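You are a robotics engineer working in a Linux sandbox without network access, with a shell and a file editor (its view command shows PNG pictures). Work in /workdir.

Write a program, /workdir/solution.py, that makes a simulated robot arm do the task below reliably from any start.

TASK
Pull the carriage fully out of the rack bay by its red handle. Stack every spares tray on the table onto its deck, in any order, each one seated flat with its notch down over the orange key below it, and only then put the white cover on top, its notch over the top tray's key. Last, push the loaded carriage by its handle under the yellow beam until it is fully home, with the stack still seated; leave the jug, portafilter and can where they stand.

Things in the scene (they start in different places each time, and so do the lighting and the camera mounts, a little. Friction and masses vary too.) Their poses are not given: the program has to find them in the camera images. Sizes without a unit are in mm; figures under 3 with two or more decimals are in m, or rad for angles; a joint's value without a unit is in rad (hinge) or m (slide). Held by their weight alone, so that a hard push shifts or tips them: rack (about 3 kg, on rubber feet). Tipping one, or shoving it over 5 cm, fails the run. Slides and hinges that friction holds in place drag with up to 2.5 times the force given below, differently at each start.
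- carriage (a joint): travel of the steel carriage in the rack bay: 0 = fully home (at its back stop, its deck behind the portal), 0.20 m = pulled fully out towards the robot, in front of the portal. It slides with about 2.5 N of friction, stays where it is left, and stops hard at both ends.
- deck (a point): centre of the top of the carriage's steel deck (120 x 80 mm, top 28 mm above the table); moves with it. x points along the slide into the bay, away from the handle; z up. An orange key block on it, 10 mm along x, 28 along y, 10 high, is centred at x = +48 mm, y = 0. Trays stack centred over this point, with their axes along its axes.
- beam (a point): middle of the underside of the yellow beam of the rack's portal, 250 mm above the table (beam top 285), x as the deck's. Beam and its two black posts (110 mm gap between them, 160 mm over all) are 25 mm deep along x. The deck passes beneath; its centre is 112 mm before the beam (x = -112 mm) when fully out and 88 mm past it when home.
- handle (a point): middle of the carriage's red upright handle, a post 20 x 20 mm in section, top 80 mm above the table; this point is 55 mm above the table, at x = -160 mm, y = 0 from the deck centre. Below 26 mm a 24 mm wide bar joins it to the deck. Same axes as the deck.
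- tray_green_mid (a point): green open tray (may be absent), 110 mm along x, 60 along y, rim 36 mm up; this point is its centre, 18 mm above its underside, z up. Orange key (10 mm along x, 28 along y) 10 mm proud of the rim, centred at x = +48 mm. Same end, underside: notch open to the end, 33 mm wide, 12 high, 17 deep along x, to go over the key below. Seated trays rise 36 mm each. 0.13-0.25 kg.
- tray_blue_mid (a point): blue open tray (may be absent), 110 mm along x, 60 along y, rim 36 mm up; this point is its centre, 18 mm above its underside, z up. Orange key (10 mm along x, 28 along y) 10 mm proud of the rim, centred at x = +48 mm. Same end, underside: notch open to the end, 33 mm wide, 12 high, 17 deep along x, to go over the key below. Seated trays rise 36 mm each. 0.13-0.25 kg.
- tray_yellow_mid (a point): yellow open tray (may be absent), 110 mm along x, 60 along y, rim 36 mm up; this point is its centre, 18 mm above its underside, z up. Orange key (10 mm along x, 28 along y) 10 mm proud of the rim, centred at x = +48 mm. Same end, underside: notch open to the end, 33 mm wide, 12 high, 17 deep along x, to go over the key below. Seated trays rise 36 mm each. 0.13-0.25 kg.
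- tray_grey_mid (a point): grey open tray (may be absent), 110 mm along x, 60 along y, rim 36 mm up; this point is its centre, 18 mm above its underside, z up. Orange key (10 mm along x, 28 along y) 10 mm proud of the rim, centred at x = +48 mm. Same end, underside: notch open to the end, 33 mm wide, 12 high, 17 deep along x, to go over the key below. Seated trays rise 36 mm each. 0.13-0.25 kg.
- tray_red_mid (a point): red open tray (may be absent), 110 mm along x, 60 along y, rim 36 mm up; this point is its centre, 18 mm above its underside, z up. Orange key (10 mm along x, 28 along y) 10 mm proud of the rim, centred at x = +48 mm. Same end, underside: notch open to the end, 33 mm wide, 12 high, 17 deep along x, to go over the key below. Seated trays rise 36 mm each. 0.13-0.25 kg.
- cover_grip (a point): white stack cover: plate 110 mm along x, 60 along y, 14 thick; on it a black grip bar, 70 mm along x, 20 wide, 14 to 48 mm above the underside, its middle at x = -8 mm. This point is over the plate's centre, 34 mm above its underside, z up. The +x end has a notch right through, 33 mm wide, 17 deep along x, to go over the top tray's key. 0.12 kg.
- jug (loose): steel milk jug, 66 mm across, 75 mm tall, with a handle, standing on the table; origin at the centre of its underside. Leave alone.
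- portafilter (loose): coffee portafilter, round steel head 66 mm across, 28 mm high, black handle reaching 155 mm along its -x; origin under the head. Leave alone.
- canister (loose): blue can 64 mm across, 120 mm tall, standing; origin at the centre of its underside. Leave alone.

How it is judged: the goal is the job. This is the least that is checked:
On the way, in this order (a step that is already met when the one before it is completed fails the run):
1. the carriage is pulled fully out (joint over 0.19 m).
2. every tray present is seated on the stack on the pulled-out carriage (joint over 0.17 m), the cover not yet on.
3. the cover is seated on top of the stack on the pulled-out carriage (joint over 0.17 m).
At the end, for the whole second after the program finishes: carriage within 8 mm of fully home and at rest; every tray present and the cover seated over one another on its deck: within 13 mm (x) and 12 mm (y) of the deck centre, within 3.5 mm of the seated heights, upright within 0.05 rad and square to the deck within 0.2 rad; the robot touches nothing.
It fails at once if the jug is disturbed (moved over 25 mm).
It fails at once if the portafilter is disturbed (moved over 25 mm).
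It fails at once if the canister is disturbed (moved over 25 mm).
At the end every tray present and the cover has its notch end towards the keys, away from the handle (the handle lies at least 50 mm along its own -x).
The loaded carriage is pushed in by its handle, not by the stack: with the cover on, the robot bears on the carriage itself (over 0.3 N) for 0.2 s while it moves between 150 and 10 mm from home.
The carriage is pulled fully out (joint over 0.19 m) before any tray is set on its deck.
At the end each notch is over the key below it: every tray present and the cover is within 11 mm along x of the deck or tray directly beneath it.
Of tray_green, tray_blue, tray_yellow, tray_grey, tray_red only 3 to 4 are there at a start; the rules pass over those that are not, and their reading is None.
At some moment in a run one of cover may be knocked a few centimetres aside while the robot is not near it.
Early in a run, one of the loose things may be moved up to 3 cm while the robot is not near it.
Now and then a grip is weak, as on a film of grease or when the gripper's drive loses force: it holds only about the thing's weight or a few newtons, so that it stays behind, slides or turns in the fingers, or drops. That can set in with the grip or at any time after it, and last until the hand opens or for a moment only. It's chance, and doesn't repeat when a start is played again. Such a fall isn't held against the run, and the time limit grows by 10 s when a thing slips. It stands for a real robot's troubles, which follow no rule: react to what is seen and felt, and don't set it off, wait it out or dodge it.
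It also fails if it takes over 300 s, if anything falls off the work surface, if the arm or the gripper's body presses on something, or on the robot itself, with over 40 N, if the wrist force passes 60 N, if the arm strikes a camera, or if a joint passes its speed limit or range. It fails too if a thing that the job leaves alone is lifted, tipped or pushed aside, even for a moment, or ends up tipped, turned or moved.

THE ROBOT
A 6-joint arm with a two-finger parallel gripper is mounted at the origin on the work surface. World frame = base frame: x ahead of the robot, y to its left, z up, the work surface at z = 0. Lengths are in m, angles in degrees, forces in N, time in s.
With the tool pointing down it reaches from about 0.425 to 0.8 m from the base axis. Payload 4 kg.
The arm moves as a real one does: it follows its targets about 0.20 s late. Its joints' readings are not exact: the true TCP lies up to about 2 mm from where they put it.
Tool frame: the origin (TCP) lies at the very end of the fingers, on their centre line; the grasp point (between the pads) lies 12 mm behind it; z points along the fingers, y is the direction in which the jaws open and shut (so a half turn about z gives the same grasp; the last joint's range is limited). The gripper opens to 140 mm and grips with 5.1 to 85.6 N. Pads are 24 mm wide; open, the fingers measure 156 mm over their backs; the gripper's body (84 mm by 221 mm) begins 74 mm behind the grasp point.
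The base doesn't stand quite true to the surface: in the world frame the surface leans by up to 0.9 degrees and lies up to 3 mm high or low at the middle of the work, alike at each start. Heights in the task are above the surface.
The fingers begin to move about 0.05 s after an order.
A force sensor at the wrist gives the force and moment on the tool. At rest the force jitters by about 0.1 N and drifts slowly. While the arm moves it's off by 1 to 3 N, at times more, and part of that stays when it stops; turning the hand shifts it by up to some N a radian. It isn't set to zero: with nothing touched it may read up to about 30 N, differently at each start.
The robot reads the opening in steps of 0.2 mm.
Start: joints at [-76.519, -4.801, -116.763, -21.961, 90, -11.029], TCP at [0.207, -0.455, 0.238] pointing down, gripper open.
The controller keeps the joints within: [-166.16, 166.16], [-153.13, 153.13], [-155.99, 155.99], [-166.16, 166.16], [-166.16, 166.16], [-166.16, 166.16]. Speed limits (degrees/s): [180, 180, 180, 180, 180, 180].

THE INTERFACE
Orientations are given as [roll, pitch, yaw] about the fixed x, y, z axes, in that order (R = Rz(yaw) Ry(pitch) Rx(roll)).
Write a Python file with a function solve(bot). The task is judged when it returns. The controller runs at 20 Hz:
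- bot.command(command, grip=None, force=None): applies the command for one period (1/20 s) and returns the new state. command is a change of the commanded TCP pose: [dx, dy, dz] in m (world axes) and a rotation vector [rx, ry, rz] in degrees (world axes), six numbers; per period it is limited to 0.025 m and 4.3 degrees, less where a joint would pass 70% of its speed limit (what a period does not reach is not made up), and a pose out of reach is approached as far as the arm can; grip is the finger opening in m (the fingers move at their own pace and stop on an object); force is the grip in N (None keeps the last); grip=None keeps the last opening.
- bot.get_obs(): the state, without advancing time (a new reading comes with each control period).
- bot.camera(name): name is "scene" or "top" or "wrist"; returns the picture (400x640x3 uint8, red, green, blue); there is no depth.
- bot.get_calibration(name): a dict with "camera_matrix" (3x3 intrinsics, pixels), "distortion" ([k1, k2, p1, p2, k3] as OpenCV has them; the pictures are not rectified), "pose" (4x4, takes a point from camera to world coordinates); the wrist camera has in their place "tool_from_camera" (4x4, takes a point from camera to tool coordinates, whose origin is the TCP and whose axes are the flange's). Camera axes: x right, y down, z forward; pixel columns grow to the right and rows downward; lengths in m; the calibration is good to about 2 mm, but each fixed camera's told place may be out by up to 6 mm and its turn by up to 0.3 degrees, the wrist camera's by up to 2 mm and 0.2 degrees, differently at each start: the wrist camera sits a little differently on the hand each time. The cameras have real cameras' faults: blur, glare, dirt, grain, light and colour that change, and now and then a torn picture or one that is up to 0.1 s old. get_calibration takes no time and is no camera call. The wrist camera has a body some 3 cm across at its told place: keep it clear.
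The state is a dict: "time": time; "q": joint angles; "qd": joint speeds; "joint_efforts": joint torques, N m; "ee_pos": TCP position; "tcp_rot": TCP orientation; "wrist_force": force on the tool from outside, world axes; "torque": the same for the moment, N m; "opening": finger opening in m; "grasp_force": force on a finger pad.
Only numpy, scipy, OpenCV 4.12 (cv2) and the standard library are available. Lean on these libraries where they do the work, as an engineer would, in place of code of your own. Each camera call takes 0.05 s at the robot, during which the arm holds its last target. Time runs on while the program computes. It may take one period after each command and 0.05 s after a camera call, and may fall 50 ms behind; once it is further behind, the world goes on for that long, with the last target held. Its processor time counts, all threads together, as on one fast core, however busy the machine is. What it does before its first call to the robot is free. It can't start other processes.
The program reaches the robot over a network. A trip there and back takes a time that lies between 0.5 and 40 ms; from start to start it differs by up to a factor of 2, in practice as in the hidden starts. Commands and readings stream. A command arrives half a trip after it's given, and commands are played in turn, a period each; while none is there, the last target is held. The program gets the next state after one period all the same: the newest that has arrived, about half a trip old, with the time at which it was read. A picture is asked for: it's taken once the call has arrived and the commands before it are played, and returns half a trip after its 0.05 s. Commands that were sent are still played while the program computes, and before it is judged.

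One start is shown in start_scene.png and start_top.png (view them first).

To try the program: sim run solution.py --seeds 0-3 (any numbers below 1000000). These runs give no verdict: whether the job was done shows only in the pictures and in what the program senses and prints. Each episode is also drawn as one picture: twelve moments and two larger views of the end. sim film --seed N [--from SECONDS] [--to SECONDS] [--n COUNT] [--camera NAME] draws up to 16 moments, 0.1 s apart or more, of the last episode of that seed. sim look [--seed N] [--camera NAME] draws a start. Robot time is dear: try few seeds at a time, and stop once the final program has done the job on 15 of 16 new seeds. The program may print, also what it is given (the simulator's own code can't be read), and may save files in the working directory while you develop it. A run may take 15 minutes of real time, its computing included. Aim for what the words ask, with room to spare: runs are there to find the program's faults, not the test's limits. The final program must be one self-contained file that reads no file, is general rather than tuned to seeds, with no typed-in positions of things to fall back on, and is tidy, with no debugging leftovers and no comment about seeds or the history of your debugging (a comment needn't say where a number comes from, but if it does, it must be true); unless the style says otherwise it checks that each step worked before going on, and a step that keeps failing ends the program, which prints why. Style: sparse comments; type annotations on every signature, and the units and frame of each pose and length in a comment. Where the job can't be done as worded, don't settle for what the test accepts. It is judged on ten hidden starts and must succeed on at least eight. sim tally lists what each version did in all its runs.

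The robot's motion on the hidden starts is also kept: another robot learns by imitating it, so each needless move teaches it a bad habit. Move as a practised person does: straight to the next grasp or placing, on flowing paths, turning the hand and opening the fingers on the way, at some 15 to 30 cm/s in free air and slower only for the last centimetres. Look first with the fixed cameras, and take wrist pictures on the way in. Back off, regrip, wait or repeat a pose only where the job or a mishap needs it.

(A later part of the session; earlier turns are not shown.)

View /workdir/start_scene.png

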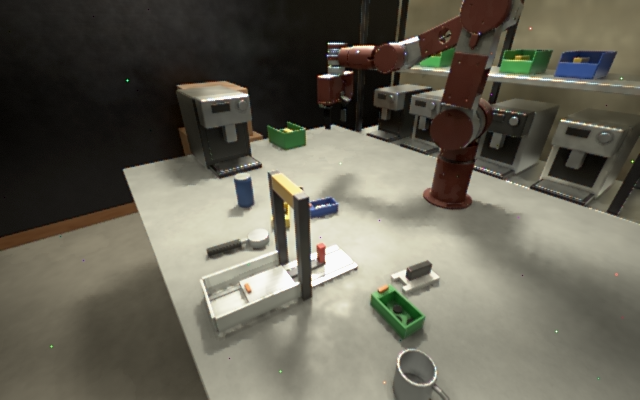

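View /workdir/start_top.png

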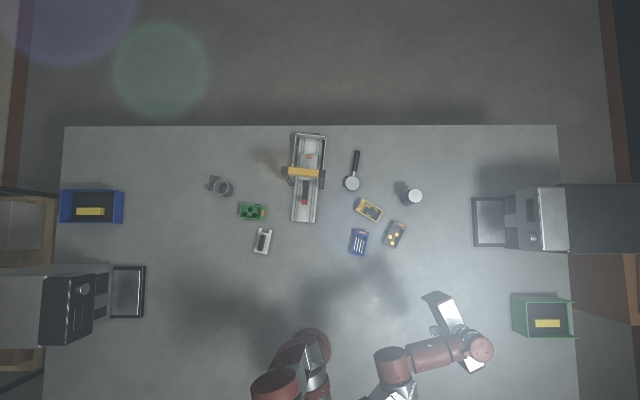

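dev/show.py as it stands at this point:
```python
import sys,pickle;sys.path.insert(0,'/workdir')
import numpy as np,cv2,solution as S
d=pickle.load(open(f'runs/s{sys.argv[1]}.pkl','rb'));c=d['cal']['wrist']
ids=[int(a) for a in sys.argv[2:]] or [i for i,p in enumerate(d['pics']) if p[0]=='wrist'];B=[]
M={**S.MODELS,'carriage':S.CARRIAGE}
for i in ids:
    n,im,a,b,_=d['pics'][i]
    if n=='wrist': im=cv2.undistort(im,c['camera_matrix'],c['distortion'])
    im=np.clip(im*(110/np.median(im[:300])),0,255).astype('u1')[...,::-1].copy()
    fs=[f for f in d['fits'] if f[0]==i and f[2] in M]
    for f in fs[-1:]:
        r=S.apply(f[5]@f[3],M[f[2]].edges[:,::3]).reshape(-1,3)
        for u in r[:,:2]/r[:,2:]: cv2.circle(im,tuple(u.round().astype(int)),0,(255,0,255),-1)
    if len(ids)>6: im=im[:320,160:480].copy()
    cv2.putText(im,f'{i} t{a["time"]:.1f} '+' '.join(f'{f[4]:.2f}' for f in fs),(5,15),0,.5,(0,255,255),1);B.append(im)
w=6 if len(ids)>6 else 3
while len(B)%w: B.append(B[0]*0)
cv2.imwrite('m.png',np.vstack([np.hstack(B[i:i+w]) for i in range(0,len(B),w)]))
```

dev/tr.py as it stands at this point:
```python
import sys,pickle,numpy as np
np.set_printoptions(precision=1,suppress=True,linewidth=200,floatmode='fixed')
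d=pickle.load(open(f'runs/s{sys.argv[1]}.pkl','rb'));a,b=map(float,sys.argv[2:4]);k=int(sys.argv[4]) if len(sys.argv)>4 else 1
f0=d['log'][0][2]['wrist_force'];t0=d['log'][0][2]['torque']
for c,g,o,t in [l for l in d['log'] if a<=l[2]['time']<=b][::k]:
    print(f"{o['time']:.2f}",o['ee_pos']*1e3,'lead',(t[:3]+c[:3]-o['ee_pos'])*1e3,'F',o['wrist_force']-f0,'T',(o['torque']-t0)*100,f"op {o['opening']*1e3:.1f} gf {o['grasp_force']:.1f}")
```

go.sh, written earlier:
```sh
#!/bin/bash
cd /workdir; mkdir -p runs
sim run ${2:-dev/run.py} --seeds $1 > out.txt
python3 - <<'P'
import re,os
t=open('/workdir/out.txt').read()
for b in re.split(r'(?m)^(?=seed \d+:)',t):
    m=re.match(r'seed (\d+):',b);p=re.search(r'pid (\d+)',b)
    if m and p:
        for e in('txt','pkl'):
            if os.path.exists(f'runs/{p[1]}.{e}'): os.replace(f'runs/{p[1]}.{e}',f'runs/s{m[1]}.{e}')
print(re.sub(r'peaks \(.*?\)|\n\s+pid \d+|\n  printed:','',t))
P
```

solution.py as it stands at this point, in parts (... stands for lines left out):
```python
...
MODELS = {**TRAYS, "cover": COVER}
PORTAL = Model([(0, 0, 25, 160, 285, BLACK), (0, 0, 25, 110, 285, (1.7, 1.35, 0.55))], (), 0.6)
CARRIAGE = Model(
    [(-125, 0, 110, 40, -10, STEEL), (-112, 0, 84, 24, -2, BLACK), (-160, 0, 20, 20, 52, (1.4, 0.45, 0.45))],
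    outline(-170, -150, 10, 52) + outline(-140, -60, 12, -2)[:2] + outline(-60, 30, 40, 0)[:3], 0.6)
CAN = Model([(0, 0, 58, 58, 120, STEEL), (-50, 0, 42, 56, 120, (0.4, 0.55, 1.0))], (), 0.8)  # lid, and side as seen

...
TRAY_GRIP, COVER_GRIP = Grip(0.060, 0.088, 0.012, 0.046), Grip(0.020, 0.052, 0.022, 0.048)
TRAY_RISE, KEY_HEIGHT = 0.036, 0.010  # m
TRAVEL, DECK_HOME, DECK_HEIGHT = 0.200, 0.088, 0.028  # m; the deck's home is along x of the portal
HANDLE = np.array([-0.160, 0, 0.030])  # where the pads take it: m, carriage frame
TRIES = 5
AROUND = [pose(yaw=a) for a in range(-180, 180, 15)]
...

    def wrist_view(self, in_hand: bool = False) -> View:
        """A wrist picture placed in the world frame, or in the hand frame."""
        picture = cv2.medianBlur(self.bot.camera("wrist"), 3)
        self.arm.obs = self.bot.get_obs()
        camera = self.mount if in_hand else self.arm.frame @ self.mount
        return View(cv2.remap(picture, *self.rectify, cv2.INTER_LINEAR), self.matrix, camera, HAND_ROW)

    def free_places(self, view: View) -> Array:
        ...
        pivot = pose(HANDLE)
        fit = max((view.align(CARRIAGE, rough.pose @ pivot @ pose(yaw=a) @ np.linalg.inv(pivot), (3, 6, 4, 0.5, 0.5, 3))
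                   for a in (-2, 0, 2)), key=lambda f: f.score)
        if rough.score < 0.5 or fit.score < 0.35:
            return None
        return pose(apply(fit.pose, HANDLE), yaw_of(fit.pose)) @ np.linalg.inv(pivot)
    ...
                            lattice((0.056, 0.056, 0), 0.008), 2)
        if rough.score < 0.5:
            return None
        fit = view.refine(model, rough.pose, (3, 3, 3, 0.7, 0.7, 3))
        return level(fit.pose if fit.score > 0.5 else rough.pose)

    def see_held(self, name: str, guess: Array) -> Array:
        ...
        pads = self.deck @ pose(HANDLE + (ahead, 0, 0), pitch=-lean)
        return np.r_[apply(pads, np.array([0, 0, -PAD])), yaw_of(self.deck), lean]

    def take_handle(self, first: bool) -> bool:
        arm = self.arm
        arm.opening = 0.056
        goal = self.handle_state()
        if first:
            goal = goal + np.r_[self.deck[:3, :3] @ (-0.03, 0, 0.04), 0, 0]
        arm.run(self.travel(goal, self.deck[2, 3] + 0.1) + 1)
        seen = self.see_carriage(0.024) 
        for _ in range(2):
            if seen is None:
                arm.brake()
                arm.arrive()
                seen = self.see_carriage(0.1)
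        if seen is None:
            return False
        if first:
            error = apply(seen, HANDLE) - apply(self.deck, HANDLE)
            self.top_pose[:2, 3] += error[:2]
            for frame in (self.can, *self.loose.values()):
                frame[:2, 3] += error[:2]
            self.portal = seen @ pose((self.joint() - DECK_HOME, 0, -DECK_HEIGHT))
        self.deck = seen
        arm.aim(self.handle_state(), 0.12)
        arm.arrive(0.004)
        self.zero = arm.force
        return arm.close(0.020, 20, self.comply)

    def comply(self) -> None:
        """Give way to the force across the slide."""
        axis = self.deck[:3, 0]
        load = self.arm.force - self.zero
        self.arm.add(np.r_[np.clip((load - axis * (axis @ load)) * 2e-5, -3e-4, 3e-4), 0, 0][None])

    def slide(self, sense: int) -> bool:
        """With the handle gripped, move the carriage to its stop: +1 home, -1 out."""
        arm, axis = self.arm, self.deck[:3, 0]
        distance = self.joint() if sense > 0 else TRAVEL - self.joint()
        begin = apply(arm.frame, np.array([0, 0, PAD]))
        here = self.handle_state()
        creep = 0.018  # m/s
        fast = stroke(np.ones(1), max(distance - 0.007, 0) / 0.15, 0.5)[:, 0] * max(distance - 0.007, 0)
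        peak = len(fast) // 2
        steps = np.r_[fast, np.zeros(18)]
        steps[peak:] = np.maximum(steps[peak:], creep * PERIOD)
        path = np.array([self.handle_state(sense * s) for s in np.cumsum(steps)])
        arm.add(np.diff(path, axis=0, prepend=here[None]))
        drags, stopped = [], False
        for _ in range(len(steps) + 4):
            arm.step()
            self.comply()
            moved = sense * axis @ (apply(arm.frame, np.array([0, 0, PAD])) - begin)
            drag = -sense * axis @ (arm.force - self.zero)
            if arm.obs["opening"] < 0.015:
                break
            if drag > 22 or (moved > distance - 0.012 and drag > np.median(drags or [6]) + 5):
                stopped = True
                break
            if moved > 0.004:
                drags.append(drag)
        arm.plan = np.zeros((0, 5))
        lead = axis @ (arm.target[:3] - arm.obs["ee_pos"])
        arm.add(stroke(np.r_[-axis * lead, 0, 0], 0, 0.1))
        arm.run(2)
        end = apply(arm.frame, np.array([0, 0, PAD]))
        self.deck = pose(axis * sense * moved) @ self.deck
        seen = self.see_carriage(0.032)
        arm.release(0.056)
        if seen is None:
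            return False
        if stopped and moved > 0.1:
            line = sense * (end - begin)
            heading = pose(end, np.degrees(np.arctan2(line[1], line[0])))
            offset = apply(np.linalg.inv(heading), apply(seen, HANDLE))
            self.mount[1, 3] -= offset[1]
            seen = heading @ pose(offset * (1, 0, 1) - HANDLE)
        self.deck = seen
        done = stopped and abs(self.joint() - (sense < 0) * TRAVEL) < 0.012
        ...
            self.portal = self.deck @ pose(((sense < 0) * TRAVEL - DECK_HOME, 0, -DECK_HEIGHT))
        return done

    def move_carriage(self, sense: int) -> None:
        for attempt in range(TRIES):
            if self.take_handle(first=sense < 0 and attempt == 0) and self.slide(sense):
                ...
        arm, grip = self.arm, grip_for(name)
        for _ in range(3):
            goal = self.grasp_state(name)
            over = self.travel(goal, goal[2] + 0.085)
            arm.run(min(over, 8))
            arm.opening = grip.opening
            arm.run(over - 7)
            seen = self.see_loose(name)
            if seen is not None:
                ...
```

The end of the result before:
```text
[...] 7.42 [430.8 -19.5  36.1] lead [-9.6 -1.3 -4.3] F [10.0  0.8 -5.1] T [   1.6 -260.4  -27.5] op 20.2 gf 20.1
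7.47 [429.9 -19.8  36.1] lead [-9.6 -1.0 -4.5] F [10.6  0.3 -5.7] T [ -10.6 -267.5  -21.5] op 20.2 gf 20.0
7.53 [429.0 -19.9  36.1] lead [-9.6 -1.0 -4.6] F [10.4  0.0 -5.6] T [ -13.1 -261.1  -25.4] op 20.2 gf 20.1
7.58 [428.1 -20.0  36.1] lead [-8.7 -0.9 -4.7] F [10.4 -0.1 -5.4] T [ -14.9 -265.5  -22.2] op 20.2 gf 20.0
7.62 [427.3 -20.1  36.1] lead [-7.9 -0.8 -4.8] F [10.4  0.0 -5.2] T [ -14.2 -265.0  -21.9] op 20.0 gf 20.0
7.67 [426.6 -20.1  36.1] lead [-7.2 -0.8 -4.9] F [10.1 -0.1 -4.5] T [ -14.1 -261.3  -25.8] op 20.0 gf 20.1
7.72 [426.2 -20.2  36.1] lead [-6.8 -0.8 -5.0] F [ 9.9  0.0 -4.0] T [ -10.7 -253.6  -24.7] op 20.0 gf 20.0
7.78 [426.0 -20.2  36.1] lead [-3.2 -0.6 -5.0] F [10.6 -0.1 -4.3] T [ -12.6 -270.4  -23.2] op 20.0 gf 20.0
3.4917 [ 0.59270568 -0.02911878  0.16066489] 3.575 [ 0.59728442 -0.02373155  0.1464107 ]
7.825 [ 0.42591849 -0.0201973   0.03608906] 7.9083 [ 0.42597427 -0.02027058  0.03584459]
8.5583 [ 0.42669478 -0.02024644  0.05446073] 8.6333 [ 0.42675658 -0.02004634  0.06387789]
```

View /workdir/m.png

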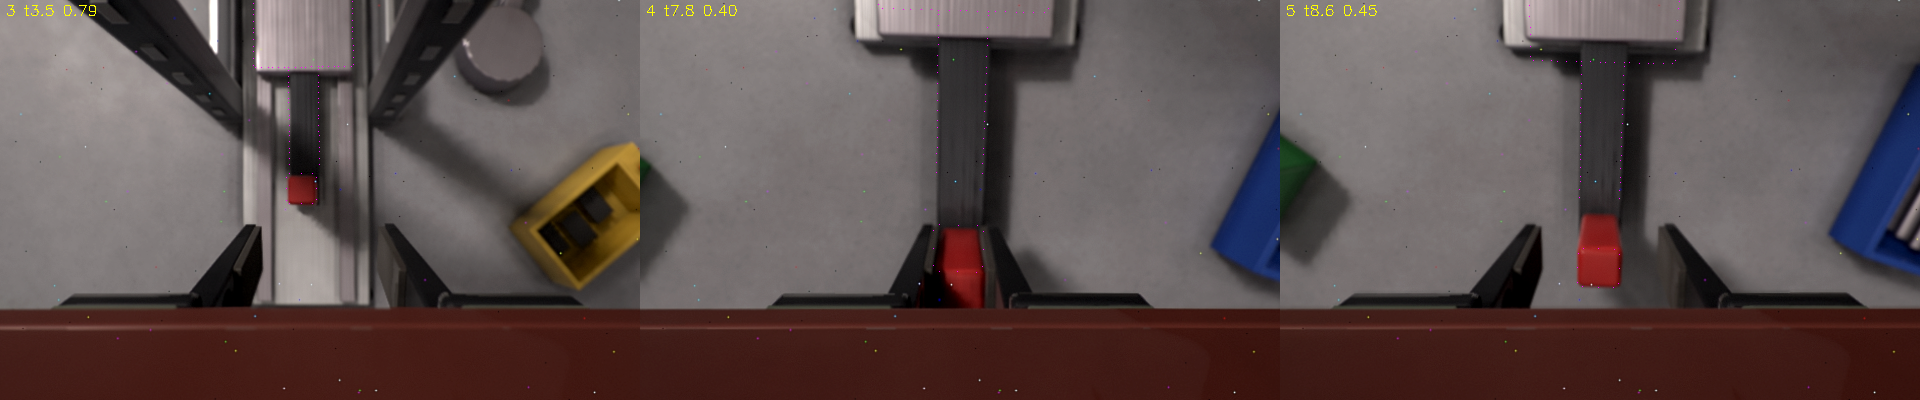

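```bash
cd /workdir; cat > dev/ed.py <<'E'
def sub(a,b,n=1):
    s=open('/workdir/solution.py').read()
    assert s.count(a)>=1,('missing',a)
    assert n==0 or s.count(a)==n,('many',a)
    open('/workdir/solution.py','w').write(s.replace(a,b))
def between(a,b,new):
    s=open('/workdir/solution.py').read();i=s.index(a);j=s.index(b,i)
    open('/workdir/solution.py','w').write(s[:i]+new+s[j:])
E
python3 - <<'E'
import sys;sys.path.insert(0,'dev')
from ed import *
between("        picture = cv2.medianBlur(self.bot","        return View(cv2.remap",'''        before, asked = self.arm.frame, self.arm.obs["time"]
        picture = cv2.medianBlur(self.bot.camera("wrist"), 3)
        self.arm.obs = self.bot.get_obs()
        share = max(0.0, 1 - PERIOD / max(self.arm.obs["time"] - asked, PERIOD))  # it is taken a period before it comes
        moved = np.linalg.inv(before) @ self.arm.frame
        hand = before @ twist(share * np.r_[moved[:3, 3], Rotation.from_matrix(moved[:3, :3]).as_rotvec()])
        camera = self.mount if in_hand else hand @ self.mount
''')
sub("        before, asked =","        self.arm.obs = self.bot.get_obs()\n        before, asked =")
sub("HANDLE = np.array([-0.160, 0, 0.030])","HANDLE = np.array([-0.160, 0, 0.035])")
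sub("[(-125, 0, 110, 40, -10, STEEL), (-112, 0, 84, 24, -2, BLACK)","[(-118, 0, 104, 30, -2, (1.0, 1.0, 1.0)), (-100, 0, 80, 24, -2, BLACK)")
sub("outline(-140, -60, 12, -2)[:2] + outline(-60, 30, 40, 0)[:3], 0.6)","outline(-130, -62, 12, -2)[:2] + outline(-60, 30, 40, 0)[:3], 0.75)")
sub("if rough.score < 0.5 or fit.score < 0.35:","if rough.score < 0.45 or fit.score < 0.35:")
between("    def take_handle","    def move_carriage",'''    def take_handle(self, first: bool) -> bool:
        arm = self.arm
        arm.opening = 0.056
        short = np.r_[self.deck[:3, :3] @ (-0.03, 0, 0.03), 0, 0] * (self.joint() < 0.1)  # come in from behind the beam
        arm.run(self.travel(self.handle_state() + short, self.deck[2, 3] + 0.1, 0.14) + 3)
        seen = self.see_carriage(0.024)
        if seen is None or gap(seen, self.deck) > 0.03:
            arm.brake()
            arm.arrive()
            seen = self.see_carriage(0.1)
            if seen is None:
                return False
        expected = self.deck
        self.deck = pose((*seen[:2, 3], expected[2, 3]), yaw_of(seen))
        if first:
            self.portal = self.deck @ np.linalg.inv(expected) @ self.portal
        arm.aim(self.handle_state(), 0.12)
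        arm.run(len(arm.plan) + 1)
        seen = self.see_carriage(0.016)
        if seen is not None:
            if first:
                self.portal = seen @ pose((self.joint() - DECK_HOME, 0, -DECK_HEIGHT))
                error = (apply(seen, HANDLE) - apply(expected, HANDLE))[:2]
                for frame in (self.top_pose, self.can, *self.loose.values()):
                    frame[:2, 3] += error
            self.deck = seen
            arm.aim(self.handle_state(), ramp=0.15)
        self.zero = arm.force
        return arm.close(0.020, 25, self.comply)

    def comply(self) -> None:
        """Give way to the force across the slide."""
        axis = self.deck[:3, 0]
        load = self.arm.force - self.zero
        self.arm.add(np.r_[np.clip((load - axis * (axis @ load)) * 6e-5, -5e-4, 5e-4), 0, 0][None])

    def slide(self, sense: int) -> bool:
        """With the handle gripped, move the carriage to its stop: +1 home, -1 out."""
        arm, axis = self.arm, self.deck[:3, 0]
        distance = self.joint() if sense > 0 else TRAVEL - self.joint()
        steps = np.r_[stroke(np.array([distance]), max(distance, 0) / 0.16, 0.5)[:, 0], np.zeros(26)]
        half = (len(steps) - 26) // 2
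        steps[half:] = np.maximum(steps[half:], 0.016 * PERIOD)
        path = np.array([self.handle_state(sense * s) for s in np.r_[0, np.cumsum(steps)]])
        arm.add(np.diff(path, axis=0))
        track, drags, stopped = [apply(arm.frame, np.array([0, 0, PAD]))], [], False
        while len(arm.plan) > 1 and arm.obs["opening"] > 0.015 and not stopped:
            arm.step()
            self.comply()
            track.append(apply(arm.frame, np.array([0, 0, PAD])))
            moved = sense * axis @ (track[-1] - track[0])
            drag = -sense * axis @ (arm.force - self.zero)
            stopped = drag > 16 or (moved > distance - 0.01 and drag > np.median(drags[-10:] or [6.5]) + 2.5)
            if moved > 0.003:
                drags.append(drag)
        arm.plan = np.r_[arm.obs["ee_pos"] - arm.target[:3], 0, 0][None]
        arm.release(0.056)
        arm.run(1)
        self.deck = pose(axis * sense * moved) @ self.deck
        seen = self.see_carriage(0.032)
        if seen is None:
            return False
        if stopped and moved > 0.1:
            points = np.array(track[len(track) // 6:-1])
            slope, cross = np.polyfit(points[:, 0], points[:, 1], 1)
            x, _, z = apply(seen, HANDLE)
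            print("line", np.degrees(np.arctan(slope)), slope * x + cross, "vision", yaw_of(seen), apply(seen, HANDLE)[1])
            seen = pose((x, slope * x + cross, z), np.degrees(np.arctan(slope))) @ pose(-HANDLE)
        self.deck = seen
        done = stopped and abs(self.joint() - (sense < 0) * TRAVEL) < 0.012
        if done:
            self.portal = self.deck @ pose(((sense < 0) * TRAVEL - DECK_HOME, 0, -DECK_HEIGHT))
        return done

''')
sub("        return level(fit.pose if fit.score > 0.5 else rough.pose)","        found = level(fit.pose if fit.score > 0.5 else rough.pose)\n        found[2, 3] = known[2, 3]\n        return found")
sub("arm.run(over - 7)","arm.run(max(over - 8, 0) + 3)")
sub("goal[2] + 0.085)","goal[2] + 0.1)")
sub("rough.pose, (3, 3, 3, 0.7, 0.7, 3)","rough.pose, (3, 3, 4, 0.7, 0.7, 3)")
E
dev/go.sh 3; cat runs/s3.txt; python3 dev/show.py 3
```

View /workdir/m.png

```text
seed 3: ran (45.76 s, 0.68 s of it while the program computed)
  : {'wrist_N': 22.6, 'joint_speed': 0.6}
    7.3 line 1.5846463349780016 -0.01910465134229742 vision 1.4048289321122809 -0.018341332911763868
    13.9 grey landed True 2.1
    19.4 green landed True 1.7
    25.0 yellow landed True 1.5
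    30.8 blue landed True 0.5
    37.8 cover landed True -2.6
    43.3 line 1.5238348822275305 -0.013433963153695664 vision 1.3222646608110602 -0.013394192902134549
    44.2 done: the stack is loaded and the carriage is home
seed 3 drawn, picture: /workdir/pics/film_19_3.png
1 run

  0.00     pic2 search ['portal'] [0.85] (701.0 -16.0 0.0 | r0.0 p0.0 y2.70) 0.039s
  0.00     pic2 search ['green'] [0.84] (458.0 208.0 0.0 | r0.0 p0.0 y54.70) 0.089s
  0.00     pic2 search ['blue'] [0.80] (464.0 -214.0 0.0 | r0.0 p0.0 y-16.30) 0.093s
  0.00     pic2 search ['yellow'] [0.85] (611.0 -257.0 0.0 | r0.0 p0.0 y-49.00) 0.099s
  0.00     pic2 search ['red'] [0.33] (517.0 450.0 0.0 | r0.0 p0.0 y-101.00) 0.096s
  0.00     pic2 search ['grey'] [0.71] (495.0 381.0 0.0 | r0.0 p0.0 y-114.70) 0.091s
  0.00     pic2 search ['cover'] [0.85] (493.0 -380.0 0.0 | r0.0 p0.0 y-107.70) 0.102s
  0.00     pic2 search ['can'] [0.82] (667.0 -442.0 0.0 | r0.0 p0.0 y-76.40) 0.092s
  0.00 survey [] -> None deck (783.9 -12.0 28.0 | r0.0 p0.0 y2.70) j 0.0050 mount 0.36
  0.00 travel [] -> 51
  3.55     pic3 search ['carriage'] [0.84] (786.5 -9.1 28.0 | r0.0 p0.0 y1.40) 0.004s
  3.55 see_carriage [] -> (785.7 -7.4 23.0 | r0.0 p0.0 y2.16)
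  4.33     pic4 search ['carriage'] [0.73] (783.7 -7.4 28.0 | r0.0 p0.0 y2.16) 0.004s
  4.33 see_carriage [] -> (785.6 -8.8 26.0 | r0.0 p0.0 y1.66)
  4.77 take_handle [] -> True deck (785.6 -8.8 26.0 | r0.0 p0.0 y1.66) j 0.0050 mount 0.36
  7.27     pic5 search ['carriage'] [0.63] (591.8 -13.6 26.0 | r0.0 p0.0 y1.66) 0.004s
  7.27 see_carriage [] -> (589.9 -14.4 28.8 | r0.0 p0.0 y1.40)
  7.27 PRINT line 1.5846463349780016 -0.01910465134229742 vision 1.4048289321122809 -0.018341332911763868
  7.27 slide ['-1'] -> True deck (589.9 -14.7 28.8 | r0.0 p0.0 y1.58) j 0.2000 mount 0.36
  7.27 move_carriage ['-1'] -> None
  7.27     pic6 search ['grey'] [0.71] (496.6 387.1 0.0 | r0.0 p0.0 y-114.70) 0.019s
  7.27     pic6 search ['can'] [0.81] (669.6 -435.9 0.0 | r0.0 p0.0 y-75.10) 0.004s
  7.27 update_loose ['grey'] -> None
  7.27 travel [] -> 41
  9.62     pic7 search ['grey'] [0.77] (494.6 386.1 0.0 | r0.0 p0.0 y-116.00) 0.016s
  9.62     pic7 refine ['grey'] [0.42] (493.0 386.6 -13.9 | r-0.2 p0.1 y-115.08) 0.016s
  9.62 see_loose ['grey'] -> (494.6 386.1 0.0 | r0.0 p0.0 y-116.00)
 10.76 pick ['grey'] -> True
 10.76     pic8 refine ['grey'] [0.77] (5.0 0.4 -13.7 | r-0.0 p0.9 y1.25) 0.016s
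 10.76 see_held ['grey'] -> (5.0 0.4 -13.7 | r-0.0 p0.9 y1.25)
 10.76 travel [] -> 41
 12.63     pic9 refine ['grey'] [0.58] (4.9 0.4 -13.0 | r0.0 p1.2 y1.26) 0.015s
 12.63 see_held ['grey'] -> (4.9 0.4 -13.0 | r0.0 p1.2 y1.26)
 13.87 touch_down [] -> True seat (588.9 -14.7 28.8 | r0.0 p0.0 y1.58) hand (584.7 -14.9 43.8 | r-0.0 p-1.3 y1.59)
 13.87 PRINT grey landed True 2.1
 14.02     pic10 refine ['grey'] [0.62] (589.7 -18.2 26.4 | r0.6 p1.5 y3.07) 0.012s
 14.02 carry ['grey'] -> None
 14.02     pic11 search ['green'] [0.83] (459.6 214.1 0.0 | r0.0 p0.0 y54.70) 0.019s
 14.02     pic11 search ['can'] [0.81] (668.6 -435.9 0.0 | r0.0 p0.0 y-76.40) 0.004s
 14.02 update_loose ['green'] -> None
 14.02 travel [] -> 30
 15.83     pic12 search ['green'] [0.86] (458.6 216.1 0.0 | r0.0 p0.0 y53.40) 0.016s
 15.83     pic12 refine ['green'] [0.90] (458.5 216.1 -1.4 | r0.2 p0.7 y53.97) 0.015s
 15.83 see_loose ['green'] -> (458.5 216.1 0.0 | r0.0 p0.0 y53.97)
 17.02 pick ['green'] -> True
 17.02     pic13 refine ['green'] [0.77] (-1.5 0.5 -12.0 | r0.1 p2.6 y-0.25) 0.012s
 17.02 see_held ['green'] -> (-1.5 0.5 -12.0 | r0.1 p2.6 y-0.25)
 17.02 travel [] -> 27
 18.19     pic14 refine ['green'] [0.83] (-0.7 0.1 -12.2 | r0.0 p2.0 y-0.29) 0.013s
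 18.19 see_held ['green'] -> (-0.7 0.1 -12.2 | r0.0 p2.0 y-0.29)
 19.43 touch_down [] -> True seat (588.9 -14.7 66.0 | r0.0 p0.0 y1.58) hand (589.9 -14.7 79.9 | r-0.0 p-2.0 y1.58)
 19.43 PRINT green landed True 1.7
 19.57     pic15 refine ['green'] [0.87] (590.4 -14.7 65.0 | r-0.1 p1.4 y1.49) 0.016s
 19.57 carry ['green'] -> None
 19.57     pic16 search ['yellow'] [0.85] (612.6 -250.9 0.0 | r0.0 p0.0 y-49.00) 0.016s
 19.57     pic16 search ['can'] [0.81] (668.6 -435.9 0.0 | r0.0 p0.0 y-76.40) 0.004s
 19.57 update_loose ['yellow'] -> None
 19.57 travel [] -> 30
 21.38     pic17 search ['yellow'] [0.85] (613.6 -253.9 0.0 | r0.0 p0.0 y-49.00) 0.015s
 21.38     pic17 refine ['yellow'] [0.80] (613.7 -254.9 1.2 | r-0.2 p0.2 y-49.57) 0.012s
 21.38 see_loose ['yellow'] -> (613.7 -254.9 0.0 | r0.0 p0.0 y-49.57)
 22.52 pick ['yellow'] -> True
 22.52     pic18 refine ['yellow'] [0.75] (-3.2 -0.0 -10.1 | r-0.1 p3.4 y-0.12) 0.010s
 22.52 see_held ['yellow'] -> (-3.2 -0.0 -10.1 | r-0.1 p3.4 y-0.12)
 22.52 travel [] -> 28
 23.74     pic19 refine ['yellow'] [0.77] (-2.0 -0.0 -10.8 | r-0.1 p1.9 y0.36) 0.012s
 23.74 see_held ['yellow'] -> (-2.0 -0.0 -10.8 | r-0.1 p1.9 y0.36)
 25.02 touch_down [] -> True seat (588.9 -14.7 103.1 | r0.0 p0.0 y1.58) hand (591.5 -14.8 115.4 | r-0.0 p-2.0 y1.59)
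 25.02 PRINT yellow landed True 1.5
 25.18     pic20 refine ['yellow'] [0.70] (589.6 -15.0 102.5 | r-0.1 p2.9 y1.86) 0.012s
 25.18 carry ['yellow'] -> None
 25.18     pic21 search ['blue'] [0.84] (465.6 -207.9 0.0 | r0.0 p0.0 y-16.30) 0.015s
 25.18     pic21 search ['can'] [0.82] (668.6 -435.9 0.0 | r0.0 p0.0 y-76.40) 0.004s
 25.18 update_loose ['blue'] -> None
 25.18 travel [] -> 28
 26.88     pic22 search ['blue'] [0.89] (465.6 -209.9 0.0 | r0.0 p0.0 y-16.30) 0.015s
 26.88     pic22 refine ['blue'] [0.82] (465.5 -210.2 -0.0 | r-0.1 p0.0 y-16.04) 0.016s
 26.88 see_loose ['blue'] -> (465.5 -210.2 0.0 | r0.0 p0.0 y-16.04)
 28.12 pick ['blue'] -> True
 28.12     pic23 refine ['blue'] [0.82] (-2.3 0.1 -9.5 | r-0.1 p2.2 y-0.07) 0.016s
 28.12 see_held ['blue'] -> (-2.3 0.1 -9.5 | r-0.1 p2.2 y-0.07)
 28.12 travel [] -> 30
 29.45     pic24 refine ['blue'] [0.83] (-2.2 0.1 -10.7 | r0.1 p2.1 y0.15) 0.017s
 29.45 see_held ['blue'] -> (-2.2 0.1 -10.7 | r0.1 p2.1 y0.15)
 30.78 touch_down [] -> True seat (588.9 -14.7 139.9 | r0.0 p0.0 y1.58) hand (591.5 -14.7 151.2 | r-0.0 p-2.1 y1.58)
 30.78 PRINT blue landed True 0.5
 30.93     pic25 refine ['blue'] [0.83] (589.5 -15.0 138.1 | r-0.1 p2.4 y1.84) 0.012s
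 30.93 carry ['blue'] -> None
 30.93     pic26 search ['cover'] [0.85] (494.6 -373.9 0.0 | r0.0 p0.0 y-107.70) 0.015s
 30.93     pic26 search ['can'] [0.82] (668.6 -435.9 0.0 | r0.0 p0.0 y-76.40) 0.008s
 30.93 update_loose ['cover'] -> None
 30.93 travel [] -> 41
 33.29     pic27 search ['cover'] [0.74] (493.6 -373.9 0.0 | r0.0 p0.0 y-106.40) 0.019s
 33.29     pic27 refine ['cover'] [0.79] (493.5 -376.9 1.7 | r0.2 p0.1 y-107.68) 0.016s
 33.29 see_loose ['cover'] -> (493.5 -376.9 0.0 | r0.0 p0.0 y-107.68)
 34.52 pick ['cover'] -> True
 34.52     pic28 refine ['cover'] [0.70] (-0.2 -0.2 -20.9 | r-0.2 p-0.1 y0.56) 0.012s
 34.52 see_held ['cover'] -> (-0.2 -0.2 -20.9 | r-0.2 p-0.1 y0.56)
 34.52 travel [] -> 36
 36.16     pic29 refine ['cover'] [0.58] (1.5 0.6 -22.1 | r0.2 p-1.9 y0.42) 0.016s
 36.16 see_held ['cover'] -> (1.5 0.6 -22.1 | r0.2 p-1.9 y0.42)
 37.78 touch_down [] -> True seat (588.9 -14.7 176.3 | r0.0 p0.0 y1.58) hand (589.3 -14.8 195.7 | r-0.0 p1.8 y1.59)
 37.78 PRINT cover landed True -2.6
 37.93     pic30 refine ['cover'] [0.83] (591.2 -14.6 171.4 | r3.2 p-2.0 y2.26) 0.012s
 37.93 carry ['cover'] -> None
 37.93 travel [] -> 30
 39.72     pic31 search ['carriage'] [0.64] (591.9 -14.7 28.8 | r0.0 p0.0 y1.58) 0.004s
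 39.72 see_carriage [] -> (587.3 -14.9 22.4 | r0.0 p0.0 y1.29)
 40.45     pic32 search ['carriage'] [0.63] (593.3 -15.7 28.8 | r0.0 p0.0 y1.29) 0.007s
 40.45 see_carriage [] -> (589.3 -15.1 27.3 | r0.0 p0.0 y1.26)
 40.88 take_handle [] -> True deck (589.3 -15.1 27.3 | r0.0 p0.0 y1.26) j 0.2007 mount -0.05
 43.33     pic33 search ['carriage'] [0.68] (789.1 -9.8 27.3 | r0.0 p0.0 y1.26) 0.008s
 43.33 see_carriage [] -> (789.6 -9.7 22.7 | r0.0 p0.0 y1.32)
 43.33 PRINT line 1.5238348822275305 -0.013433963153695664 vision 1.3222646608110602 -0.013394192902134549
 43.33 slide ['1'] -> True deck (789.6 -9.2 22.7 | r0.0 p0.0 y1.52) j -0.0000 mount -0.05
 43.33 move_carriage ['1'] -> None
 44.22 PRINT done: the stack is loaded and the carriage is home
```

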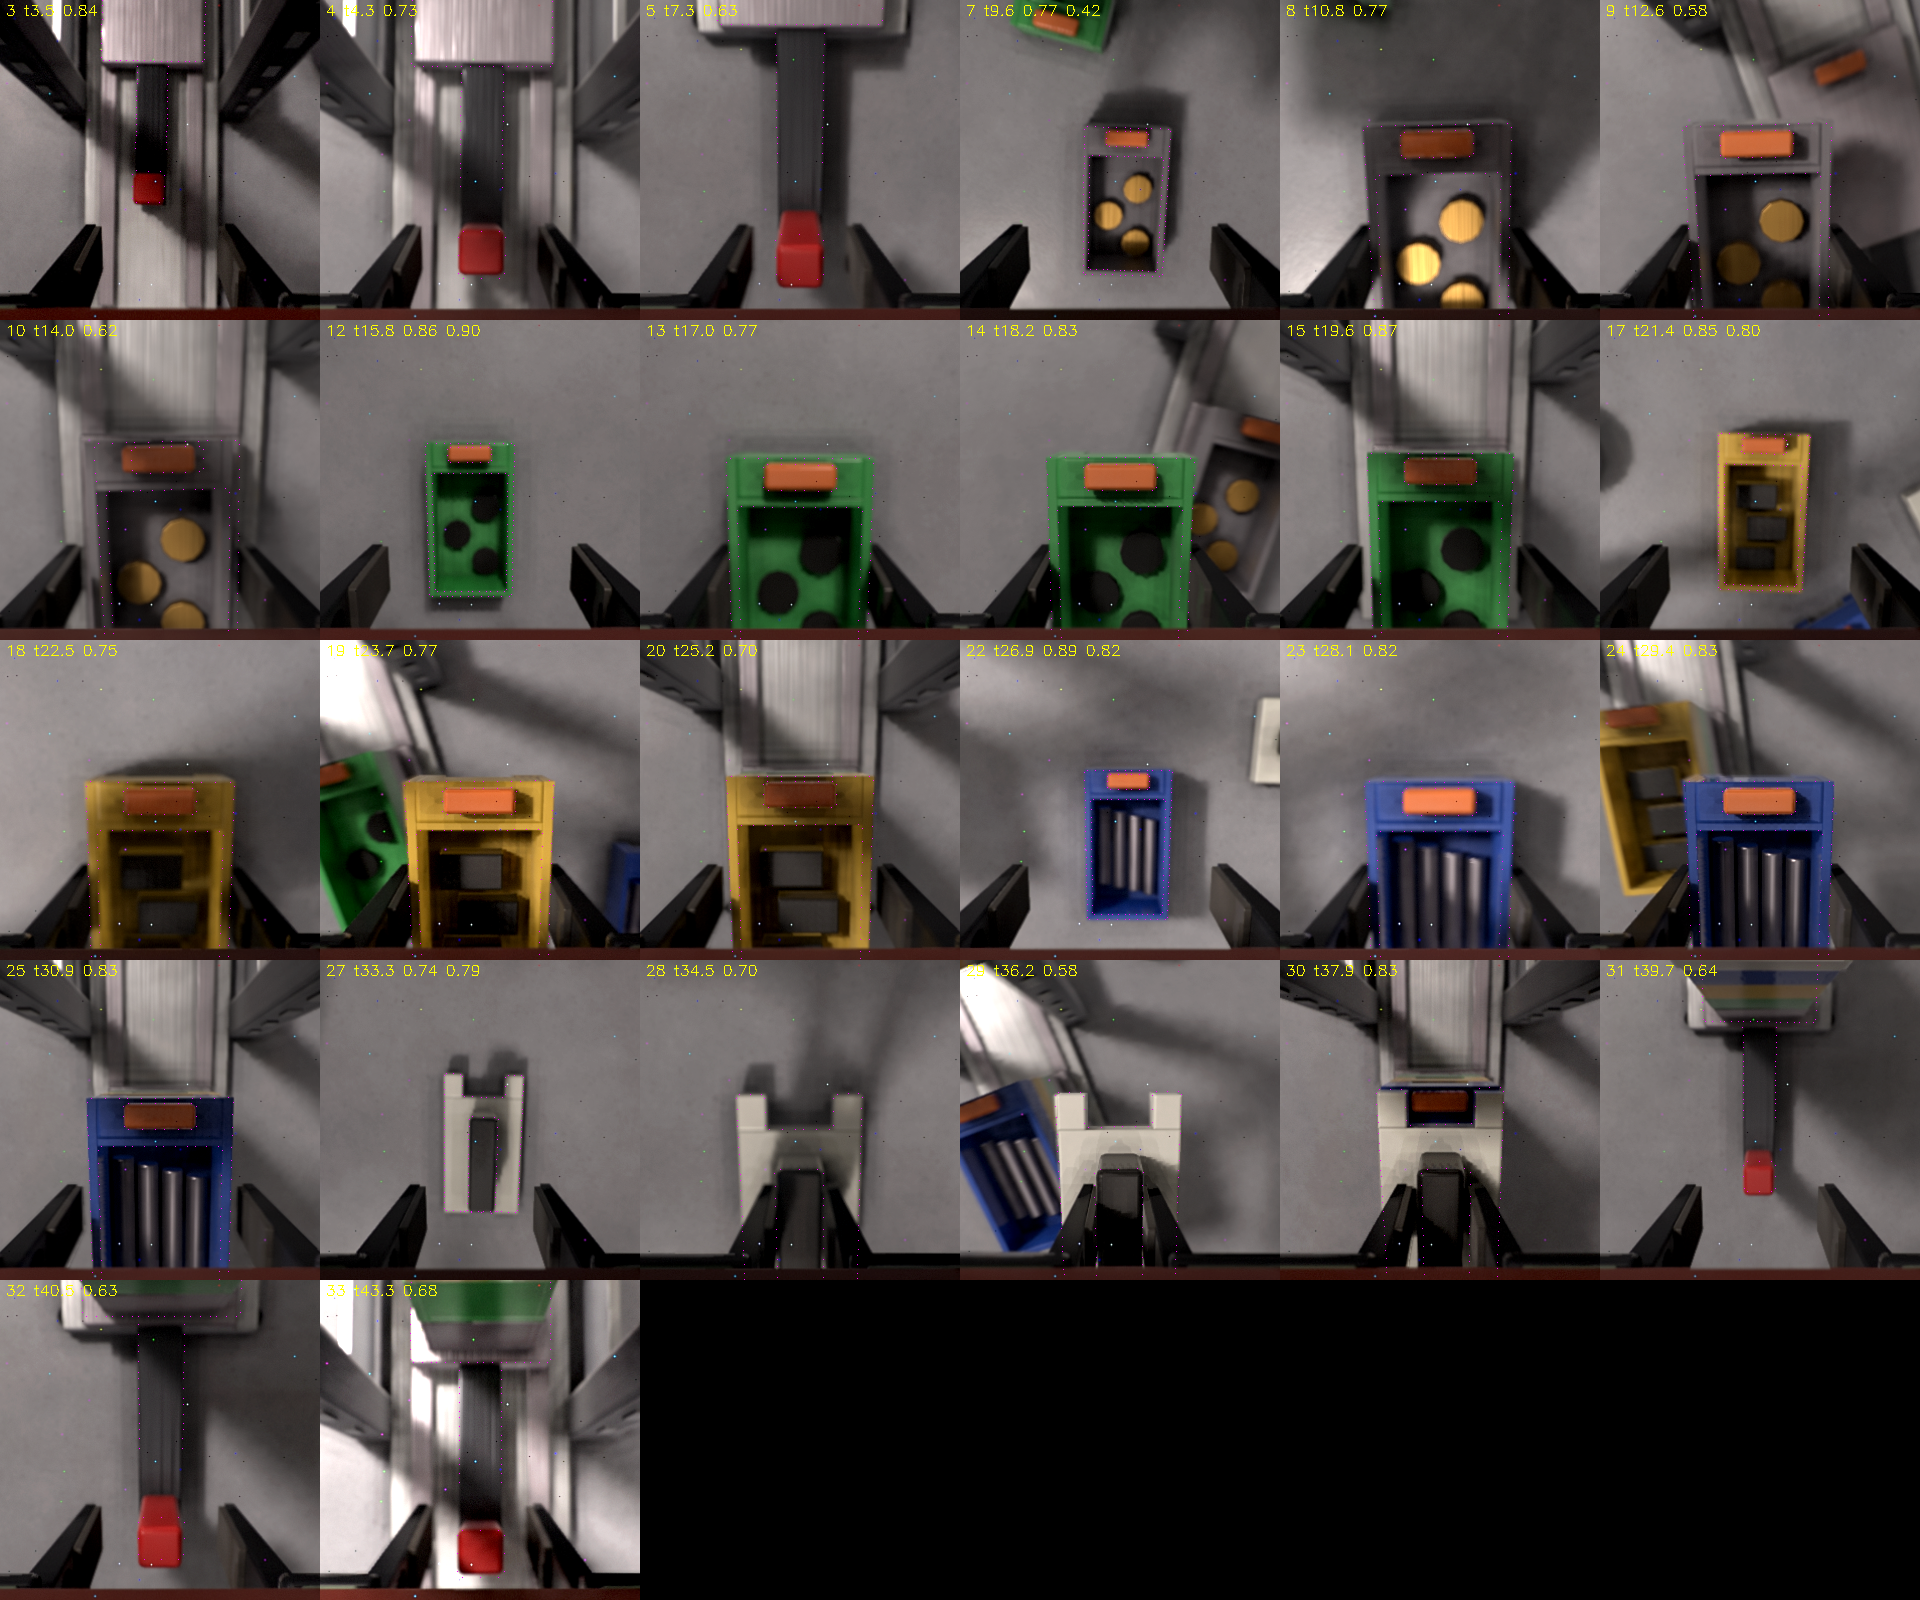

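View /workdir/pics/film_19_3.png

```bash
cd /workdir; python3 dev/tr.py 3 18.2 20.0; python3 dev/tr.py 3 6.4 7.3 2; python3 dev/tr.py 3 42.4 43.4 2
```

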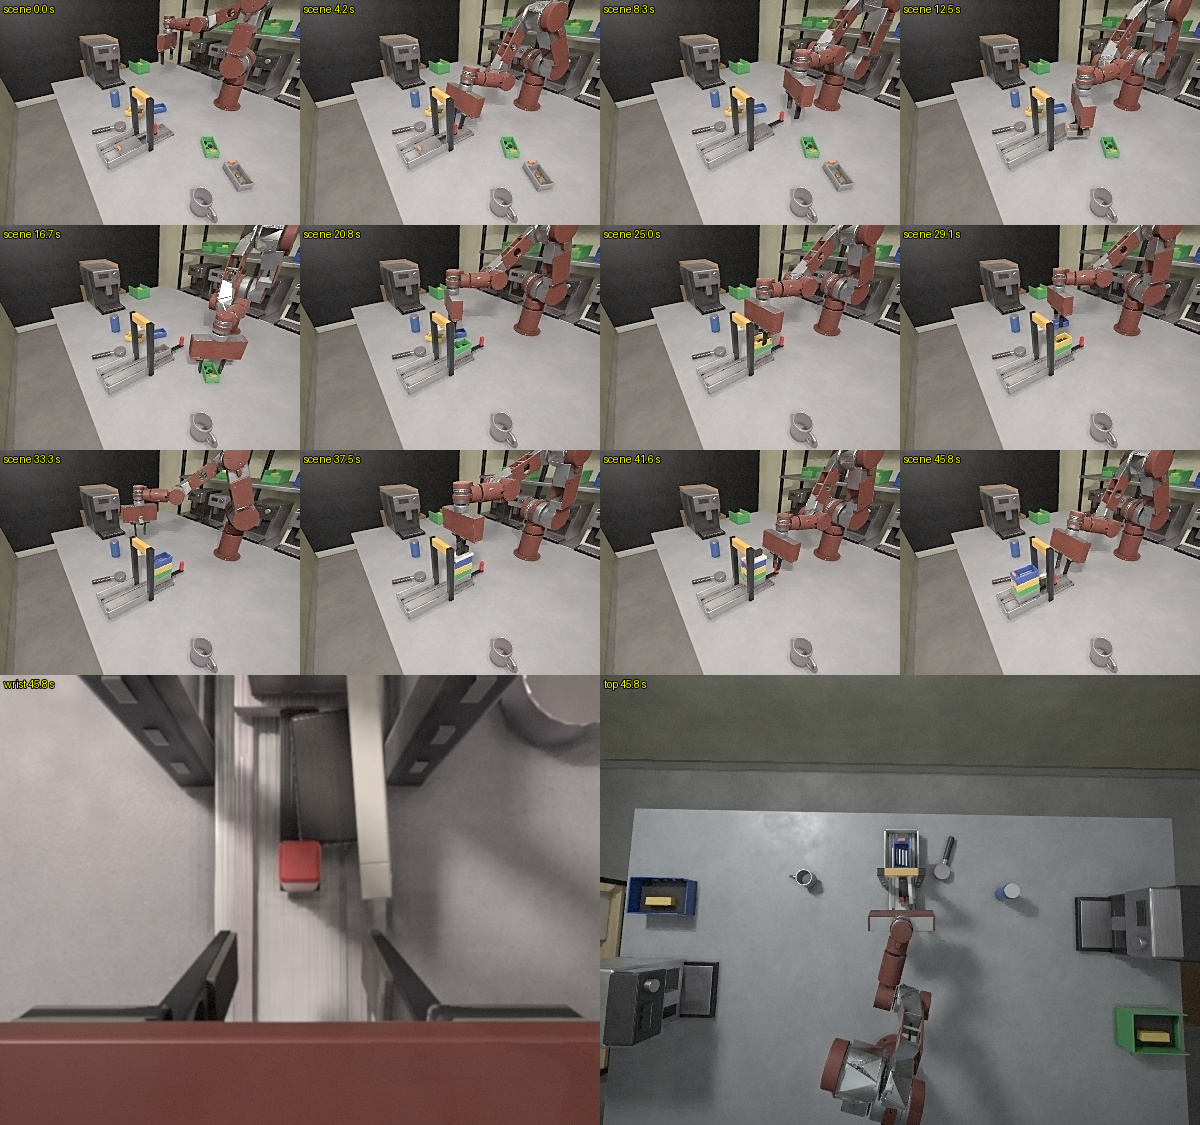

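```text
18.32 [567.5  24.0 117.5] lead [ 16.2 -28.0   0.5] F [ 1.4 -1.0 -0.6] T [-14.5 -11.2  -3.9] op 59.9 gf 30.0
18.38 [571.6  15.8 117.5] lead [ 15.2 -25.5  -0.0] F [-0.2 -1.9 -1.1] T [-21.6  -5.5  -3.9] op 59.9 gf 30.0
18.43 [574.7  10.7 117.3] lead [ 13.7 -23.7  -1.1] F [-0.9  0.8 -1.6] T [ 7.4  1.9 -3.1] op 59.9 gf 30.0
18.48 [578.0   5.2 117.2] lead [ 11.0 -19.6  -3.3] F [-0.4  1.2 -1.5] T [10.4  0.8 -3.4] op 59.9 gf 30.0
18.52 [581.4  -1.1 117.1] lead [  7.8 -13.6  -6.6] F [ 1.1 -0.5 -0.9] T [-7.9 -1.3 -4.0] op 59.9 gf 30.0
18.57 [584.3  -6.0 116.8] lead [  4.8  -8.7 -10.3] F [ 0.5 -0.9 -0.9] T [-9.0 -1.9 -3.9] op 59.9 gf 30.0
18.62 [586.5  -9.1 115.6] lead [  2.7  -5.6 -13.6] F [ 0.2 -0.3 -0.8] T [-3.6  0.4 -3.6] op 59.9 gf 30.0
18.68 [587.9 -11.2 113.6] lead [  1.3  -3.5 -15.7] F [-0.2 -0.2 -0.8] T [-2.6  2.3 -3.8] op 59.9 gf 30.0
18.73 [588.6 -12.5 110.6] lead [  0.6  -2.2 -16.0] F [ 0.1 -0.1 -1.3] T [-2.4  4.3 -3.1] op 59.9 gf 30.0
18.77 [588.8 -13.2 106.8] lead [  0.4  -1.6 -14.6] F [-0.3 -0.3 -1.4] T [ 0.4  5.6 -3.4] op 59.9 gf 30.0
18.82 [588.8 -13.5 102.9] lead [  0.4  -1.2 -12.6] F [-0.4 -0.2 -1.5] T [ 2.0  6.7 -3.3] op 59.9 gf 30.0
18.88 [588.8 -13.7  99.2] lead [  0.4  -1.0 -10.9] F [-0.4  0.2 -1.9] T [ 2.0  7.9 -3.7] op 59.9 gf 30.0
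18.93 [588.9 -13.9  96.1] lead [ 0.3 -0.8 -9.9] F [-0.2 -0.0 -1.7] T [ 1.6  7.4 -3.7] op 59.9 gf 30.0
18.98 [589.1 -14.0  93.6] lead [ 0.1 -0.7 -9.4] F [-0.3  0.1 -1.4] T [ 2.2  7.9 -3.4] op 59.9 gf 30.0
19.02 [589.4 -14.1  91.6] lead [-0.2 -0.6 -9.2] F [-0.1 -0.1 -1.3] T [ 2.6  7.0 -3.4] op 59.9 gf 30.0
19.07 [589.6 -14.3  89.6] lead [-0.5 -0.4 -8.7] F [-0.0 -0.0 -1.3] T [ 2.9  6.9 -2.7] op 59.9 gf 30.0
19.12 [589.7 -14.3  87.6] lead [-0.5 -0.4 -7.7] F [-0.2 -0.1 -1.5] T [ 2.6  6.8 -3.2] op 59.9 gf 30.0
19.18 [589.7 -14.4  85.7] lead [-0.5 -0.3 -6.5] F [-0.2 -0.2 -1.5] T [ 2.1  7.2 -3.3] op 59.9 gf 30.0
19.23 [589.6 -14.5  83.9] lead [-0.4 -0.3 -5.3] F [-0.5 -0.3 -1.7] T [ 2.4  7.8 -3.2] op 59.9 gf 30.0
19.27 [589.5 -14.5  82.4] lead [-0.4 -0.2 -4.4] F [-0.4 -0.0 -1.4] T [ 3.1  7.8 -2.3] op 59.9 gf 30.0
19.32 [589.6 -14.5  81.3] lead [-0.4 -0.2 -3.9] F [-0.2 -0.1 -1.6] T [ 2.6  7.0 -3.4] op 59.9 gf 30.0
19.38 [589.6 -14.6  80.4] lead [-0.5 -0.1 -3.7] F [-0.3 -0.1 -1.4] T [ 2.5  7.0 -3.0] op 59.9 gf 30.0
19.43 [589.9 -14.7  79.9] lead [-0.7 -0.0 -3.8] F [-1.9  0.3  2.5] T [ 3.3 60.1 -8.5] op 59.9 gf 30.0
19.48 [590.5 -14.8  80.0] lead [-1.3  0.1 -0.9] F [-1.0  0.1  3.3] T [-3.8 53.9 -6.0] op 59.9 gf 30.0
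19.52 [590.7 -14.8  79.6] lead [-1.6  0.1 -0.4] F [0.7 0.2 0.6] T [ 7.4 -0.6 -3.1] op 61.4 gf 0.0
19.57 [589.9 -14.6  78.4] lead [-0.7 -0.1  0.8] F [-0.4  0.1 -0.9] T [ 3.2  8.8 -2.6] op 68.9 gf 0.0
19.78 [589.4 -14.5  78.9] lead [-0.3 -0.2  0.8] F [-0.1 -0.2 -0.1] T [ 3.2  5.6 -3.1] op 87.7 gf 0.0
19.83 [589.5 -14.6  79.1] lead [-0.3 -0.1  2.9] F [ 0.0 -0.1  0.0] T [ 3.0  3.8 -3.1] op 87.9 gf 0.0
19.88 [589.4 -14.6  79.3] lead [-0.2 -0.1  7.7] F [-0.1  0.0 -0.2] T [ 1.6  3.8 -3.2] op 87.9 gf 0.0
19.93 [589.1 -14.5  79.5] lead [ 0.1 -0.2 15.2] F [-0.4  0.1 -0.3] T [ 3.1  3.5 -2.7] op 87.9 gf 0.0
19.98 [588.5 -14.4  80.4] lead [ 0.7 -0.3 23.7] F [-0.4  0.1 -0.9] T [ 3.3  5.0 -3.0] op 87.9 gf 0.0
6.42 [448.2 -18.6  51.6] lead [-17.6  -0.8  -4.4] F [ 6.1  1.2 -0.3] T [   9.9 -173.5  -17.5] op 20.0 gf 25.0
6.52 [441.1 -18.8  51.6] lead [-12.1  -0.6  -4.4] F [5.4 0.6 0.0] T [   7.1 -169.5  -16.9] op 20.0 gf 25.0
6.62 [437.2 -18.9  51.6] lead [-9.9 -0.5 -4.4] F [6.1 0.8 0.5] T [   4.2 -174.8  -16.4] op 20.0 gf 25.0
6.72 [434.7 -19.0  51.6] lead [-9.0 -0.4 -4.2] F [6.0 0.6 0.3] T [   2.8 -175.7  -17.6] op 20.0 gf 25.0
6.82 [432.7 -19.0  51.6] lead [-8.6 -0.4 -4.2] F [6.0 0.3 0.2] T [  -0.5 -178.2  -16.7] op 20.0 gf 25.0
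6.92 [430.9 -19.1  51.6] lead [-8.4 -0.4 -4.1] F [ 6.4  0.2 -0.2] T [  -3.3 -177.3  -17.4] op 20.0 gf 25.0
7.02 [429.1 -19.1  51.7] lead [-8.3 -0.4 -4.1] F [ 6.2  0.1 -0.3] T [  -4.3 -175.5  -20.3] op 20.0 gf 25.0
7.12 [427.7 -19.1  51.7] lead [0.8 0.0 0.0] F [10.2 -0.1 -5.2] T [ -19.0 -263.3  -19.1] op 20.0 gf 25.0
7.22 [423.5 -19.0  49.5] lead [ 5.0 -0.1  2.2] F [-1.7 -0.0 -2.3] T [ 3.5 14.5 -2.8] op 29.0 gf 0.0
42.43 [600.1 -14.2  52.8] lead [28.4  1.6  3.5] F [-6.9  0.7  1.6] T [  6.2 207.0   6.9] op 20.0 gf 25.0
42.53 [613.2 -13.9  52.9] lead [19.2  1.5  3.7] F [-6.1 -0.0  1.9] T [  1.8 195.8   7.1] op 20.0 gf 25.0
42.63 [622.3 -13.7  52.9] lead [11.6  1.3  3.9] F [-6.3  0.4  1.6] T [ -2.5 189.3   6.1] op 20.0 gf 25.0
42.73 [627.4 -13.5  52.9] lead [8.2 1.2 4.0] F [-5.7 -0.4  0.7] T [ -9.2 185.0   4.6] op 20.0 gf 25.0
42.83 [630.2 -13.4  52.9] lead [7.0 1.2 4.1] F [-6.3 -0.4  0.2] T [-10.2 200.3   3.5] op 20.0 gf 25.0
42.93 [632.2 -13.4  53.0] lead [6.6 1.1 4.2] F [-6.4 -0.0  0.0] T [-12.0 203.4   3.1] op 20.0 gf 25.0
43.03 [634.0 -13.3  53.0] lead [6.5 1.1 4.2] F [-6.8 -0.3 -0.3] T [-11.3 210.2   5.6] op 20.0 gf 25.0
43.13 [635.0 -13.3  52.9] lead [7.1 1.2 4.2] F [-25.2   0.6  12.4] T [ 19.0 529.8  10.4] op 19.8 gf 25.0
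43.23 [637.5 -12.8  53.5] lead [-2.5 -0.6 -0.6] F [ 0.2  1.3 -0.8] T [18.1 34.2  0.9] op 21.5 gf 0.0
43.33 [639.0 -12.9  55.3] lead [-4.0 -0.4 -2.4] F [0.6 0.1 0.7] T [ 3.9 26.7 -3.7] op 38.8 gf 0.0
```

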